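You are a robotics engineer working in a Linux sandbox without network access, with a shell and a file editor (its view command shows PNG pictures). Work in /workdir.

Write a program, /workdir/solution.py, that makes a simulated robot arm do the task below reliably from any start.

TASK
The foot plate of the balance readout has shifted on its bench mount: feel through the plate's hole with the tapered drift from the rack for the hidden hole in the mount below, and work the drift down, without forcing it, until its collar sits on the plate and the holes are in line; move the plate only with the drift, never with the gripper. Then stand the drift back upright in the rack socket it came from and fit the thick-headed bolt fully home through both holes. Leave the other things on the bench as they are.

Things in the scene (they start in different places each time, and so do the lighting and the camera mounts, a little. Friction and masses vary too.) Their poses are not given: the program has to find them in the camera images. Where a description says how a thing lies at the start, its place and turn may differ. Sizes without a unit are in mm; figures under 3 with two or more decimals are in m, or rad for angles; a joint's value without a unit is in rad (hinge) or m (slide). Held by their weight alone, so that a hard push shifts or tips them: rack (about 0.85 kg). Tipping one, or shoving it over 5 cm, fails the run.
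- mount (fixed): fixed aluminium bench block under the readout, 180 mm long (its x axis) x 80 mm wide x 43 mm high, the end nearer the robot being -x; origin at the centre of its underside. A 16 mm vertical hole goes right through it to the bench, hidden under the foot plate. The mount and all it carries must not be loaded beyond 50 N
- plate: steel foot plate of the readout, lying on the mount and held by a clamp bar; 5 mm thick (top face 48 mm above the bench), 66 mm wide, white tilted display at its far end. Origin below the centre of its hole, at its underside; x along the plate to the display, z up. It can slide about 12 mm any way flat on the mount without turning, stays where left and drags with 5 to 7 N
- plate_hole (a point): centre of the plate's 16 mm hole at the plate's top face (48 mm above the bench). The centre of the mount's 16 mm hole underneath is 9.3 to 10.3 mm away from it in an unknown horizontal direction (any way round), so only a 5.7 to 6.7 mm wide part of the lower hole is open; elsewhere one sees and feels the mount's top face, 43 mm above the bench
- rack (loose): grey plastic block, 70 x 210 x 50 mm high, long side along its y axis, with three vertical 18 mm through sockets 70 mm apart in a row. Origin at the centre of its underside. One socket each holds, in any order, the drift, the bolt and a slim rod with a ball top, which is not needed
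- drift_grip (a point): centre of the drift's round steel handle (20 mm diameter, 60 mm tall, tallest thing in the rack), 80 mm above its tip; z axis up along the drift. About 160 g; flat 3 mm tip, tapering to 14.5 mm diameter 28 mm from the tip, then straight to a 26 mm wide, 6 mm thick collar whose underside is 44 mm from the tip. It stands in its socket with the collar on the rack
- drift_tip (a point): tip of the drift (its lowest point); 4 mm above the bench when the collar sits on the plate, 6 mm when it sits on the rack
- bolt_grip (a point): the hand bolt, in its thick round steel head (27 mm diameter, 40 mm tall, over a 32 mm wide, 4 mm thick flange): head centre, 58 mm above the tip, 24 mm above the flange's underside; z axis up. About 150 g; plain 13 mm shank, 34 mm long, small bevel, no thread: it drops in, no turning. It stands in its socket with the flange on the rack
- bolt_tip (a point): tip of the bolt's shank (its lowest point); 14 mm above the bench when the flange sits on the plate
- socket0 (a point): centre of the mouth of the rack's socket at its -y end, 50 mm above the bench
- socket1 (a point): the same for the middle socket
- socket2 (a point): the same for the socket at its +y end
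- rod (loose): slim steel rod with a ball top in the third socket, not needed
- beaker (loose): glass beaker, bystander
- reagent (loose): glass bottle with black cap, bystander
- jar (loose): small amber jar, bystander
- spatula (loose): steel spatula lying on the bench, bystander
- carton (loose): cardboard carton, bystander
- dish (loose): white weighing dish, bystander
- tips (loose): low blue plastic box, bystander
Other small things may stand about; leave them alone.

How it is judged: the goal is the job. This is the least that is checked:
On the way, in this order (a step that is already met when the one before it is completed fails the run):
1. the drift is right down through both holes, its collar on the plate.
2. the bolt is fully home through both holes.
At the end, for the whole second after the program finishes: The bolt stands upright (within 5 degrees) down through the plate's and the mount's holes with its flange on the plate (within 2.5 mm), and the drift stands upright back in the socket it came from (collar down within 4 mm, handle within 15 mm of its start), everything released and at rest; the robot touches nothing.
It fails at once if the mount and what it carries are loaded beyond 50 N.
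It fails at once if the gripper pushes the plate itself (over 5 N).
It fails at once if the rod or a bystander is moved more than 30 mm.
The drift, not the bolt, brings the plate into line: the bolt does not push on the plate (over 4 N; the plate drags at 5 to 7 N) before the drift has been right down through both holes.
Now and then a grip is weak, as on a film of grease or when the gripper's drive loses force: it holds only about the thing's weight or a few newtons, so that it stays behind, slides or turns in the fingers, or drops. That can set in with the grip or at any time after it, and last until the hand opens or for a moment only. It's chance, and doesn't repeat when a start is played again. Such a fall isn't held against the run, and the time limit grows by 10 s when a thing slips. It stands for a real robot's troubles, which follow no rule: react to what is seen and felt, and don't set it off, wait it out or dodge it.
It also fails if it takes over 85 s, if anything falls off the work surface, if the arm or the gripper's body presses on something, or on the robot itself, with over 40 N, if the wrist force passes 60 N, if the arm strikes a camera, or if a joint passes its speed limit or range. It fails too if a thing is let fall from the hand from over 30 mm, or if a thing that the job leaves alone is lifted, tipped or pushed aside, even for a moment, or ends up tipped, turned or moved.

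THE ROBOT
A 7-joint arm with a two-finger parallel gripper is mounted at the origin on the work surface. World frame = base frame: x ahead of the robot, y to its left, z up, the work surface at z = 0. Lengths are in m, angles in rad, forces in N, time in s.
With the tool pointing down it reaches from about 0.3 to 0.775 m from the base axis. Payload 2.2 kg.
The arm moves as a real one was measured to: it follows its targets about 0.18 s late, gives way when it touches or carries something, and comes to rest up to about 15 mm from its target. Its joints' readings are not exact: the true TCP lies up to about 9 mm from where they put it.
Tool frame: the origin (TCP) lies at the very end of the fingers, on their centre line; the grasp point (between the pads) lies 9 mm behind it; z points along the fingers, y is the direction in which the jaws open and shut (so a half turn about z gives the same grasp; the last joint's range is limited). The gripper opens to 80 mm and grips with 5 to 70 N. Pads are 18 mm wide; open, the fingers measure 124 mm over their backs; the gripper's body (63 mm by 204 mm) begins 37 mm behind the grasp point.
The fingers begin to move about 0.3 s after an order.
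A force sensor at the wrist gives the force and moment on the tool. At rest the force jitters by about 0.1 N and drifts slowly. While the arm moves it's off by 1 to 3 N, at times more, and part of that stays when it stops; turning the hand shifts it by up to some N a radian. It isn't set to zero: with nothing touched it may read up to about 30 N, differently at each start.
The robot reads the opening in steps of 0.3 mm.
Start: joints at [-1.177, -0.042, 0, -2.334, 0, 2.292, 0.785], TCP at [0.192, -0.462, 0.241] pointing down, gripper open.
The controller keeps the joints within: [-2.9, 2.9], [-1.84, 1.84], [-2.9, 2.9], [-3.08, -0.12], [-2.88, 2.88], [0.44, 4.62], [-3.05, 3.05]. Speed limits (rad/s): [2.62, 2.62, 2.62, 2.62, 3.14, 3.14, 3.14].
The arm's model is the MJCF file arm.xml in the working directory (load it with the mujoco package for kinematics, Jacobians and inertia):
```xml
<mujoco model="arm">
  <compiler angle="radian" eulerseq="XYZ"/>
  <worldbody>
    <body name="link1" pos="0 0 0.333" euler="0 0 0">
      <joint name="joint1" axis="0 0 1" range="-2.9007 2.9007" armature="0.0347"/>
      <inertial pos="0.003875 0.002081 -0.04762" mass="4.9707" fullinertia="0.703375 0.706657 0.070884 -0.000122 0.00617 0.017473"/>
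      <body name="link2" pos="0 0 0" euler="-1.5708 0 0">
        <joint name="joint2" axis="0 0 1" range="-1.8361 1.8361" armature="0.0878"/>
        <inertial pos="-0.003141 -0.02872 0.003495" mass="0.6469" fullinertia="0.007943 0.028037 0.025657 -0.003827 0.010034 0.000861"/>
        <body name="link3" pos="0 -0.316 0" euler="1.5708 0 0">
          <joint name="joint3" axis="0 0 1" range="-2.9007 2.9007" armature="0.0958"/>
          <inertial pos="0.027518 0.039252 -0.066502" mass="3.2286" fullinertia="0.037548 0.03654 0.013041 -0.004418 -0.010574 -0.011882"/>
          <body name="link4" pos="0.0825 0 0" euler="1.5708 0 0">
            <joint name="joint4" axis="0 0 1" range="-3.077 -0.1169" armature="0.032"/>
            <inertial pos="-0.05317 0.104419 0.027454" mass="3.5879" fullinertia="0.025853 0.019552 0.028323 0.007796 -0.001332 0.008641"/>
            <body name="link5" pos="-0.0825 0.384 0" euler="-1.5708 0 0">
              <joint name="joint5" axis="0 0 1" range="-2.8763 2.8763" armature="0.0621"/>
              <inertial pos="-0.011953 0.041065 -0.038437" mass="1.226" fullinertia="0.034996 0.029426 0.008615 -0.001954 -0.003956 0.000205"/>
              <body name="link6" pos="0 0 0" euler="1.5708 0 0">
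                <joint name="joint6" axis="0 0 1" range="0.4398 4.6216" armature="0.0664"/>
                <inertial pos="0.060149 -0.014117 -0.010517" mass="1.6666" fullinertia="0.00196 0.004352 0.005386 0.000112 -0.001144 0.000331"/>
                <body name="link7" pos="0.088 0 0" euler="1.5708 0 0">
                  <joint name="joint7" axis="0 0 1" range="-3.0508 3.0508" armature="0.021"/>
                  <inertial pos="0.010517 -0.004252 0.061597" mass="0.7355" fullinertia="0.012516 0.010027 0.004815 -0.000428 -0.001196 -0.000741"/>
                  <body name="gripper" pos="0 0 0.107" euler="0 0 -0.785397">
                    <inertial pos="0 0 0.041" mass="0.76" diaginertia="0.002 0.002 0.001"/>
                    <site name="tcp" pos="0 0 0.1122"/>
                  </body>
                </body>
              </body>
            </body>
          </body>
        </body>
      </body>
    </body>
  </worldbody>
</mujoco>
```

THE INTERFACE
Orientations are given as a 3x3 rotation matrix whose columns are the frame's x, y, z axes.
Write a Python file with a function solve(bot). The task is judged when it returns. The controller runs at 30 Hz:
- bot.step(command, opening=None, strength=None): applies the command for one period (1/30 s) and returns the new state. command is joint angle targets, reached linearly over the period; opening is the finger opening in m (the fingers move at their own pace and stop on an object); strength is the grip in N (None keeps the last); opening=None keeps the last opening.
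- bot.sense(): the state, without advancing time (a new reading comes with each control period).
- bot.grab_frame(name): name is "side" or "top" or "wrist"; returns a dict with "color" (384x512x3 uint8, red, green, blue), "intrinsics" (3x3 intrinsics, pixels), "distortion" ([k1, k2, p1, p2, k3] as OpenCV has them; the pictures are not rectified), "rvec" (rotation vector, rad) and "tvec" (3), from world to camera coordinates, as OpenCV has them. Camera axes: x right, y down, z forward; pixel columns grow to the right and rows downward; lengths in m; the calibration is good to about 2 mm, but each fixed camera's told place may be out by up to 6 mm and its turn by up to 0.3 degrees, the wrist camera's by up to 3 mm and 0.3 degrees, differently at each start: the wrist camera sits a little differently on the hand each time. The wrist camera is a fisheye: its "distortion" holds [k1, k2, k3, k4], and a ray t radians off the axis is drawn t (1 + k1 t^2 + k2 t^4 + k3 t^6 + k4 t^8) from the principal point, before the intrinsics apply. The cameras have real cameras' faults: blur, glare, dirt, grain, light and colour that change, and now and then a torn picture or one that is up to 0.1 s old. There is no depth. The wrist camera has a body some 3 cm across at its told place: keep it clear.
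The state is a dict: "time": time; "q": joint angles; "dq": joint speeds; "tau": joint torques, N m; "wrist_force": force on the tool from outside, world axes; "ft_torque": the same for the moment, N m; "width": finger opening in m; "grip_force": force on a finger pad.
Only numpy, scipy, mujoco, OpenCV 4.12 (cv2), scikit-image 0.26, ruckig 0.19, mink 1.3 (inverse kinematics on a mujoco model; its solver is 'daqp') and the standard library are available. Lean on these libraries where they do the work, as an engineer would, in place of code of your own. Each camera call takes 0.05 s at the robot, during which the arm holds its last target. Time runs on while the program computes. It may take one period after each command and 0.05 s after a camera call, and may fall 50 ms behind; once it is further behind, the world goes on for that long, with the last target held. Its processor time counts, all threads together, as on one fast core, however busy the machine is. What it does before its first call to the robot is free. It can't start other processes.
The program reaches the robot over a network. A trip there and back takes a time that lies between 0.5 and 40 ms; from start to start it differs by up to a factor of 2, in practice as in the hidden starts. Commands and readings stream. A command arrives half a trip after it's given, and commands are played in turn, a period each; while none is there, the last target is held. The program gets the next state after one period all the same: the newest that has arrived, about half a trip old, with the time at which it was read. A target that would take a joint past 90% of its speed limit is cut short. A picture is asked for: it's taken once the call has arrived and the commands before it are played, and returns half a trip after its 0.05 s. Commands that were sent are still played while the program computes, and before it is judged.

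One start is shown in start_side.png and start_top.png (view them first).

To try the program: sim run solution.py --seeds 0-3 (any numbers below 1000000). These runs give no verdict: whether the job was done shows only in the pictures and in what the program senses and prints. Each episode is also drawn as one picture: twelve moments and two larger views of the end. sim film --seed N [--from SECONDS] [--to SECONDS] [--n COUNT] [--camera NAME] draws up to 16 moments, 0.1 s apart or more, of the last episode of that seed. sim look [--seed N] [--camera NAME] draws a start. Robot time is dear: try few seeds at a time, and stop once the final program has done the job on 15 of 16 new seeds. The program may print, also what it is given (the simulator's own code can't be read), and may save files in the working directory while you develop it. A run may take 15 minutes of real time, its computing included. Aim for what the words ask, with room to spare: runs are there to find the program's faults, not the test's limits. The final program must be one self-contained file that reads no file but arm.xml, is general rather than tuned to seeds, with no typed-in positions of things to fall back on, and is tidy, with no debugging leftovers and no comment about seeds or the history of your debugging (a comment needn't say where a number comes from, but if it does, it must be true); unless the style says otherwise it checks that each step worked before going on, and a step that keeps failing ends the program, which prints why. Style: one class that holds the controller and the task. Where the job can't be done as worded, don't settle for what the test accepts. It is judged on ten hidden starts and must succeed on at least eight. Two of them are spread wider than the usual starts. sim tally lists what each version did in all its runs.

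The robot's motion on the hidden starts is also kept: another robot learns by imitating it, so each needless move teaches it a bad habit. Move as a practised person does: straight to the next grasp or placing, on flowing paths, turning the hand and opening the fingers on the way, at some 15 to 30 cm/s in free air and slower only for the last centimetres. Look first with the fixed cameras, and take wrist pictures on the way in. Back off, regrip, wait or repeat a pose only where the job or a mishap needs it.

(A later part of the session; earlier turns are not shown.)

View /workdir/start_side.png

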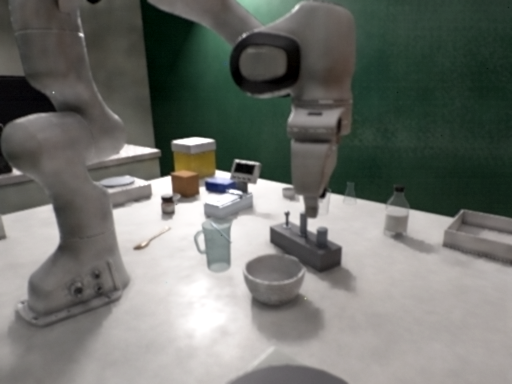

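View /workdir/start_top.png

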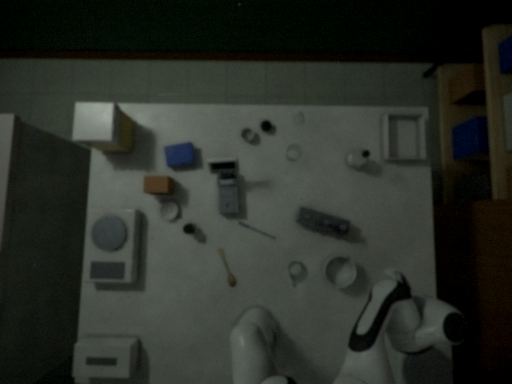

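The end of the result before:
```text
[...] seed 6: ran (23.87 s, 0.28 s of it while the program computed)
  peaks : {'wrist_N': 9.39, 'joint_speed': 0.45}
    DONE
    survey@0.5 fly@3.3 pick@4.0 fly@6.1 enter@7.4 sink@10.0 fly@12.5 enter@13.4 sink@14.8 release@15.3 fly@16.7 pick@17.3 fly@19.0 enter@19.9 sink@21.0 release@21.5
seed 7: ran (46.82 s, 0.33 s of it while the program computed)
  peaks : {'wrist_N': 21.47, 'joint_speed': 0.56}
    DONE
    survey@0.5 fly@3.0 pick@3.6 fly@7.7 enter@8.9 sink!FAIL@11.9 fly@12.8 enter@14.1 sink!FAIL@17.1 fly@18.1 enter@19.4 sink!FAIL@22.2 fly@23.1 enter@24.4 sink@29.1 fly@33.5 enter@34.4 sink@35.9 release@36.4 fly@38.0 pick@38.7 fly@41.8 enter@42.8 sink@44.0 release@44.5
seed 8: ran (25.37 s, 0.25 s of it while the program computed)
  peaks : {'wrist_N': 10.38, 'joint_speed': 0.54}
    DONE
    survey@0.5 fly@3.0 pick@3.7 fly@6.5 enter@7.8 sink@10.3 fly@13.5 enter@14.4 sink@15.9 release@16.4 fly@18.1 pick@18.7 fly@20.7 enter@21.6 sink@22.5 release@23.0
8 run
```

```bash
cd /workdir; python dev/show.py 0 4 15 | head -32; cp /tmp/p.png /tmp/p0.png; cp /tmp/w.png /tmp/w0.png; python dev/show.py 7 4 30 | head -42;cp /tmp/p.png /tmp/p7.png; cp /tmp/w.png /tmp/w7.png; python dev/show.py 2 15 24 | head -42;  cp /tmp/p.png /tmp/p2.png
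```

View /tmp/p0.png

View /tmp/w0.png

View /tmp/p7.png

View /tmp/p2.png

```text
mount [-0.0009 -0.001   0.0006]
   5.09 grip [-0.0639  0.0124  9.164   0.0822] [0.63 0.63 0.62] True
   5.44 grip [-0.0639  0.0124  9.164   0.0822] [0.43 0.51 0.45] True
5.44 plate [ 579.9327   31.5399   49.0149 -338.3854] [ 577.6126   35.1447   48.9583 -324.6675] [2.2006 3.4032 0.6313] 0.62 0
   5.72 grip [ 0.0428  0.061   8.9648 -0.9902] [0.47 0.51 0.47] True
5.72 plate [ 580.153    31.7343   49.4121 -338.3231] [ 578.9812   34.2918   49.2531 -328.9077] [1.535  3.2616 0.6781] 0.46 75
   6.02 grip [-0.0917  0.0689  9.0485  0.3384] [0.5  0.49 0.43] True
6.02 plate [ 581.0281   30.2506   49.4699 -344.4679] [ 580.8041   31.1469   49.2232 -340.5204] [0.5483 1.8014 0.7006] 0.66 75
   6.30 grip [-0.1184  0.0239  9.0065  0.6012] [0.53 0.54 0.48] True
6.30 plate [ 581.0857   30.3318   49.0289 -345.5784] [ 581.0045   30.4188   49.2343 -344.8298] [0.3379 0.4939 0.6646] 0.68 75
   15.08 grip [-0.1765 -0.0074  9.151   0.3076] [0.5  0.51 0.49] True
15.08 plate [ 581.0537   30.4174   48.9341 -346.4941] [ 581.0204   30.4498   49.1147 -346.0738] [0.3009 0.4692 0.6332] 0.66 75
survey 0.00 0.48 True [ 191.3446 -460.5188  240.1542] [ 575.3941   42.9671   47.9584 -367.2511] 0
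fly 0.48 3.91 True [ 612.9211 -113.5121   82.6842] [ 575.3941   42.9671   47.9584 -367.2511] 0
pick 0.48 4.58 None [ 612.565  -111.8563   11.2949] [ 575.3941   42.9671   47.9584 -367.2511] 0
fly 4.58 6.30 True [580.0872  37.7654  60.3477] [ 581.0045   30.4188   49.2343 -344.8298] 75
feel_around 7.47 14.27 False [585.7347  28.8005  47.5202] [ 581.0045   30.4188   49.2343 -344.8298] 75
enter 6.30 14.27 False [585.7347  28.8005  47.5202] [ 581.0045   30.4188   49.2343 -344.8298] 75
fly 14.77 15.18 True [581.0356  34.4783  63.4711] [ 581.0204   30.4498   49.1147 -346.0738] 80
feel_around 16.35 23.15 False [585.6189  28.8537  47.6682] [ 581.0204   30.4498   49.1147 -346.0738] 80
enter 15.18 23.15 False [585.6189  28.8537  47.6682] [ 581.0204   30.4498   49.1147 -346.0738] 80
fly 23.65 24.07 True [580.3125  34.2295  63.8419] [ 581.0062   30.4279   49.0603 -347.389 ] 80
feel_around 25.20 32.00 False [586.1383  29.3484  47.8174] [ 581.0062   30.4279   49.0603 -347.389 ] 80
enter 24.07 32.00 False [586.1383  29.3484  47.8174] [ 581.0062   30.4279   49.0603 -347.389 ] 80
fly 32.50 32.92 True [580.2061  34.2679  63.6152] [ 580.9996   30.4603   49.0104 -348.1783] 85
feel_around 34.05 40.85 False [586.1282  29.3433  47.7787] [ 580.9996   30.4603   49.0104 -348.1783] 85
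enter 32.92 40.85 False [586.1282  29.3433  47.7787] [ 580.9996   30.4603   49.0104 -348.1783] 85
fly 41.35 41.77 True [580.4092  34.1945  63.1005] [ 580.9968   30.436    48.9613 -348.7558] 85
feel_around 42.90 49.70 False [586.0396  29.3161  47.6926] [ 580.9968   30.436    48.9613 -348.7558] 85
enter 41.77 49.70 False [586.0396  29.3161  47.6926] [ 580.9968   30.436    48.9613 -348.7558] 85
fly 50.20 50.62 True [580.4639  34.2732  63.094 ] [ 580.9934   30.4291   48.8945 -349.1782] 90
feel_around 51.75 58.55 False [585.635   28.9325  47.7448] [ 580.9934   30.4291   48.8945 -349.1782] 90
mount [0.0005 0.0008 0.0001]
   4.16 grip [ 0.02    0.0497  9.4273 -1.7937] [0.63 0.64 0.65] True
   4.64 grip [ 0.02   -0.0157  9.481  -2.3292] [0.65 0.66 0.66] True
   5.16 grip [ 0.1072  0.0984  9.4596 -2.9066] [0.55 0.57 0.58] True
   5.65 grip [ 0.0558  0.0938  9.5024 -1.3651] [0.7  0.69 0.7 ] True
   6.17 grip [ 0.0375  0.0842  9.517  -0.6731] [0.73 0.73 0.72] True
   6.45 grip [ 0.0302  0.0773  9.5255 -0.5196] [0.73 0.73 0.72] True
6.45 plate [ 565.0017  227.1804   52.7484 -199.2646] [ 565.2399  229.013    52.6747 -199.2856] [0.8707 5.1746 0.7465] 0.74 0
   6.73 grip [ 0.0187  0.0719  9.5178 -0.2856] [0.73 0.73 0.72] True
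6.73 plate [ 564.702   227.087    52.8352 -201.9278] [ 564.9561  228.2474   52.8226 -201.2901] [0.8992 3.8804 0.58  ] 0.72 275
   7.02 grip [ 0.0045  0.0455  9.5275 -0.3605] [0.71 0.71 0.68] True
7.02 plate [ 564.3864  227.3134   52.055  -205.0544] [ 564.9412  228.5225   52.4579 -203.6398] [0.8713 1.9782 0.4848] 0.71 275
   7.30 grip [-0.0742 -0.0304  9.6303  0.7379] [0.55 0.57 0.56] True
7.30 plate [ 564.2887  227.9148   53.066  -206.4253] [ 564.4521  228.1518   52.4626 -205.0352] [0.3517 0.6285 0.4602] 0.74 280
   7.58 grip [-0.1003  0.01    9.6603  0.9871] [0.61 0.6  0.61] True
7.58 plate [ 563.8569  228.5915   53.555  -207.6227] [ 563.8999  228.5626   52.4794 -206.2765] [0.3513 0.4186 0.5216] 0.71 280
   12.73 grip [-0.0234  0.0133  9.5659 -0.5164] [0.59 0.61 0.53] True
12.73 plate [ 563.4324  228.9235   52.9402 -207.6324] [ 563.6322  228.8611   52.4731 -206.9384] [0.3106 0.3406 0.5018] 0.72 280
   17.93 grip [ 0.0103  0.0813  9.5482 -1.4257] [0.6 0.6 0.6] True
17.93 plate [ 563.4385  228.9847   52.9554 -208.6841] [ 563.5674  228.9352   52.5005 -207.6222] [0.2442 0.2683 0.4862] 0.72 280
   23.01 grip [ 0.0485  0.1061  9.5058 -1.6818] [0.6  0.61 0.57] True
23.01 plate [ 563.3345  228.948    54.8387 -209.5149] [ 563.5226  228.9562   52.6901 -208.2444] [0.2062 0.2298 0.467 ] 0.72 280
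   30.12 grip [ 0.0863  0.0904  9.4256 -1.665 ] [0.57 0.57 0.58] True
survey 0.00 0.54 True [ 191.3462 -460.532   240.1602] [ 552.7607  232.8287   47.925  -207.917 ] 0
fly 0.54 2.98 True [ 460.0082 -393.5978   80.8762] [ 552.7607  232.8287   47.925  -207.917 ] 0
pick 0.54 3.64 None [ 460.5448 -393.1953    7.5776] [ 552.7607  232.8287   47.925  -207.917 ] 0
fly 3.64 7.65 True [566.3729 224.1532  65.2494] [ 563.8999  228.5626   52.4794 -206.2765] 280
enter 7.65 8.95 True [564.9502 224.2075  44.289 ] [ 563.8999  228.5626   52.4794 -206.2765] 280
sink 8.95 11.92 False [566.0661 224.4029  42.8926] [ 563.8999  228.5626   52.4794 -206.2765] 280
fly 12.42 12.83 True [565.02   224.3065  63.1305] [ 563.6322  228.8611   52.4731 -206.9384] 280
enter 12.83 14.13 True [564.6446 224.5673  44.3074] [ 563.6322  228.8611   52.4731 -206.9384] 280
sink 14.13 17.13 False [565.9907 224.4922  42.9101] [ 563.6322  228.8611   52.4731 -206.9384] 280
fly 17.63 18.06 True [564.6407 224.4767  63.3136] [ 563.5674  228.9352   52.5005 -207.6222] 280
enter 18.06 19.36 True [564.6005 224.6729  44.3238] [ 563.5674  228.9352   52.5005 -207.6222] 280
sink 19.36 22.19 False [565.8023 225.0153  42.7634] [ 563.5674  228.9352   52.5005 -207.6222] 280
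fly 22.69 23.11 True [564.8365 224.6595  63.1956] [ 563.5226  228.9562   52.6901 -208.2444] 280
enter 23.11 24.41 True [564.5117 224.7078  44.4751] [ 563.5226  228.9562   52.6901 -208.2444] 280
sink 24.41 29.11 True [562.5425 214.5887   5.3572] [ 563.5226  228.9562   52.6901 -208.2444] 280
fly 29.61 33.47 True [ 463.0057 -395.4974   68.1908] [ 562.5936  215.3369   52.6901 -208.2444] 280
enter 33.47 34.40 True [ 460.7463 -394.0049   45.9774] [ 562.5936  215.3369   52.6901 -208.2444] 280
sink 34.40 35.87 True [ 461.4179 -394.5902    7.4527] [ 562.5936  215.3369   52.6901 -208.2444] 280
release 35.87 36.37 None [ 461.6037 -394.7431   78.2491] [ 562.5936  215.3369   52.6901 -208.2444] 280
mount [-0.0016 -0.0003 -0.0003]
15.62 rack [ 482.4804 -211.4602   52.848   253.5517] [ 482.5282 -211.5399   52.8214  253.3004] [0.3965 0.4431 0.8151] 0.66 0
15.94 rack [ 482.5737 -211.7399   52.6818  253.5266] [ 482.5642 -211.698    52.8192  253.4575] [0.3829 0.4769 0.8176] 0.68 0
16.27 rack [ 482.6991 -211.9847   52.9806  250.3384] [ 482.7261 -211.6096   52.8869  253.3859] [0.37   0.6696 0.6782] 0.73 0
16.58 rack [ 482.87   -210.6887   53.5083  252.7066] [ 482.8815 -210.7053   52.9178  253.2916] [0.4271 0.4814 0.7494] 0.69 0
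   17.87 grip [-0.0922  0.027   9.1567 -0.0565] [0.49 0.54 0.53] True
   18.38 grip [-0.2198  0.0715  9.3731  0.9016] [0.55 0.55 0.56] True
   18.67 grip [-0.3524 -0.024   9.4959  1.8284] [0.7  0.71 0.68] True
18.67 plate [ 630.8186   76.9761   51.9381 -304.5593] [ 630.9935   77.2224   51.9742 -306.1355] [1.4128 1.3083 0.5154] 0.70 0
   18.96 grip [-0.3491 -0.0293  9.4646  1.8463] [0.59 0.59 0.59] True
18.96 plate [ 628.9126   78.1201   51.9043 -308.3202] [ 628.7703   77.8371   51.9628 -306.9131] [1.3491 1.5572 0.4751] 0.68 0
   19.27 grip [-0.3361  0.0303  9.3668  1.7864] [0.66 0.65 0.64] True
19.27 plate [ 628.0336   78.7064   53.4847 -305.9482] [ 628.4434   78.6503   51.9936 -306.647 ] [0.4041 0.4124 0.5224] 0.70 0
   23.79 grip [-0.0234  0.0275  8.9874  0.0505] [0.49 0.56 0.56] True
23.79 plate [ 627.7888   79.3955   52.8867 -306.197 ] [ 627.8226   79.2999   52.1005 -306.4946] [0.3697 0.4087 0.5475] 0.61 0
survey 0.00 0.48 True [ 191.3624 -460.5417  240.1972] [ 618.1866   86.3726   47.9306 -325.383 ] 0
fly 0.48 2.99 True [ 482.7979 -212.9902   78.8586] [ 618.1866   86.3726   47.9306 -325.383 ] 0
pick 0.48 3.66 None [ 482.2066 -211.4593    8.4729] [ 618.1866   86.3726   47.9306 -325.383 ] 0
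fly 3.66 5.97 True [627.4689  78.767   66.9909] [ 619.1045   75.5196   52.1026 -308.0658] 0
enter 5.97 7.27 True [623.1174  75.6525  43.88  ] [ 619.1045   75.5196   52.1026 -308.0658] 0
sink 7.27 9.87 True [628.5187  79.2932   7.5317] [ 619.1045   75.5196   52.1026 -308.0658] 0
fly 10.37 12.68 True [ 483.7137 -212.8512   62.7142] [ 627.8225   79.0142   52.1026 -308.0658] 0
enter 12.68 13.61 True [ 483.3053 -212.7905   45.6381] [ 627.8225   79.0142   52.1026 -308.0658] 0
sink 13.61 14.84 True [ 483.3152 -212.6579    8.6857] [ 627.8225   79.0142   52.1026 -308.0658] 0
release 14.84 15.34 None [ 483.4706 -212.8229   79.4815] [ 627.8225   79.0142   52.1026 -308.0658] 0
fly 15.34 16.68 True [ 465.0106 -143.4852   79.2247] [ 627.8225   79.0142   52.1026 -308.0658] 0
pick 15.34 17.35 None [ 465.2556 -142.883    18.9177] [ 627.8225   79.0142   52.1026 -308.0658] 0
fly 17.35 19.34 True [631.5788  78.3127  66.0257] [ 628.4434   78.6503   51.9936 -306.647 ] 0
enter 19.34 20.27 True [628.1567  78.7133  44.6061] [ 628.4434   78.6503   51.9936 -306.647 ] 0
sink 20.27 23.01 False [626.0453  78.4279  23.4102] [ 628.4434   78.6503   51.9936 -306.647 ] 0
fly 23.51 23.93 True [627.5125  78.9339  58.5156] [ 627.8226   79.2999   52.1005 -306.4946] 0
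enter 23.93 24.89 True [627.7792  79.3449  44.3841] [ 627.8226   79.2999   52.1005 -306.4946] 0
sink 24.89 27.66 False [625.7434  78.9999  22.9645] [ 627.8226   79.2999   52.1005 -306.4946] 0
fly 28.16 28.57 True [626.0044  79.0222  58.3227] [ 627.7697   79.2834   52.1224 -306.0639] 0
enter 28.57 29.54 True [627.4292  79.3065  44.4409] [ 627.7697   79.2834   52.1224 -306.0639] 0
sink 29.54 32.38 False [625.9628  79.2395  22.8964] [ 627.7697   79.2834   52.1224 -306.0639] 0
fly 32.88 33.29 True [626.0211  79.0653  58.4441] [ 627.7608   79.2995   52.1471 -306.0868] 0
enter 33.29 34.26 True [627.2589  79.1084  44.3799] [ 627.7608   79.2995   52.1471 -306.0868] 0
sink 34.26 37.12 False [626.1192  79.2653  22.8135] [ 627.7608   79.2995   52.1471 -306.0868] 0
fly 37.62 38.03 True [626.3343  79.1751  57.5489] [ 627.8524   79.1167   52.1958 -305.5642] 0
enter 38.03 38.97 True [627.3257  78.8441  45.1536] [ 627.8524   79.1167   52.1958 -305.5642] 0
sink 38.97 41.83 False [626.0793  79.0924  22.5573] [ 627.8524   79.1167   52.1958 -305.5642] 0
```

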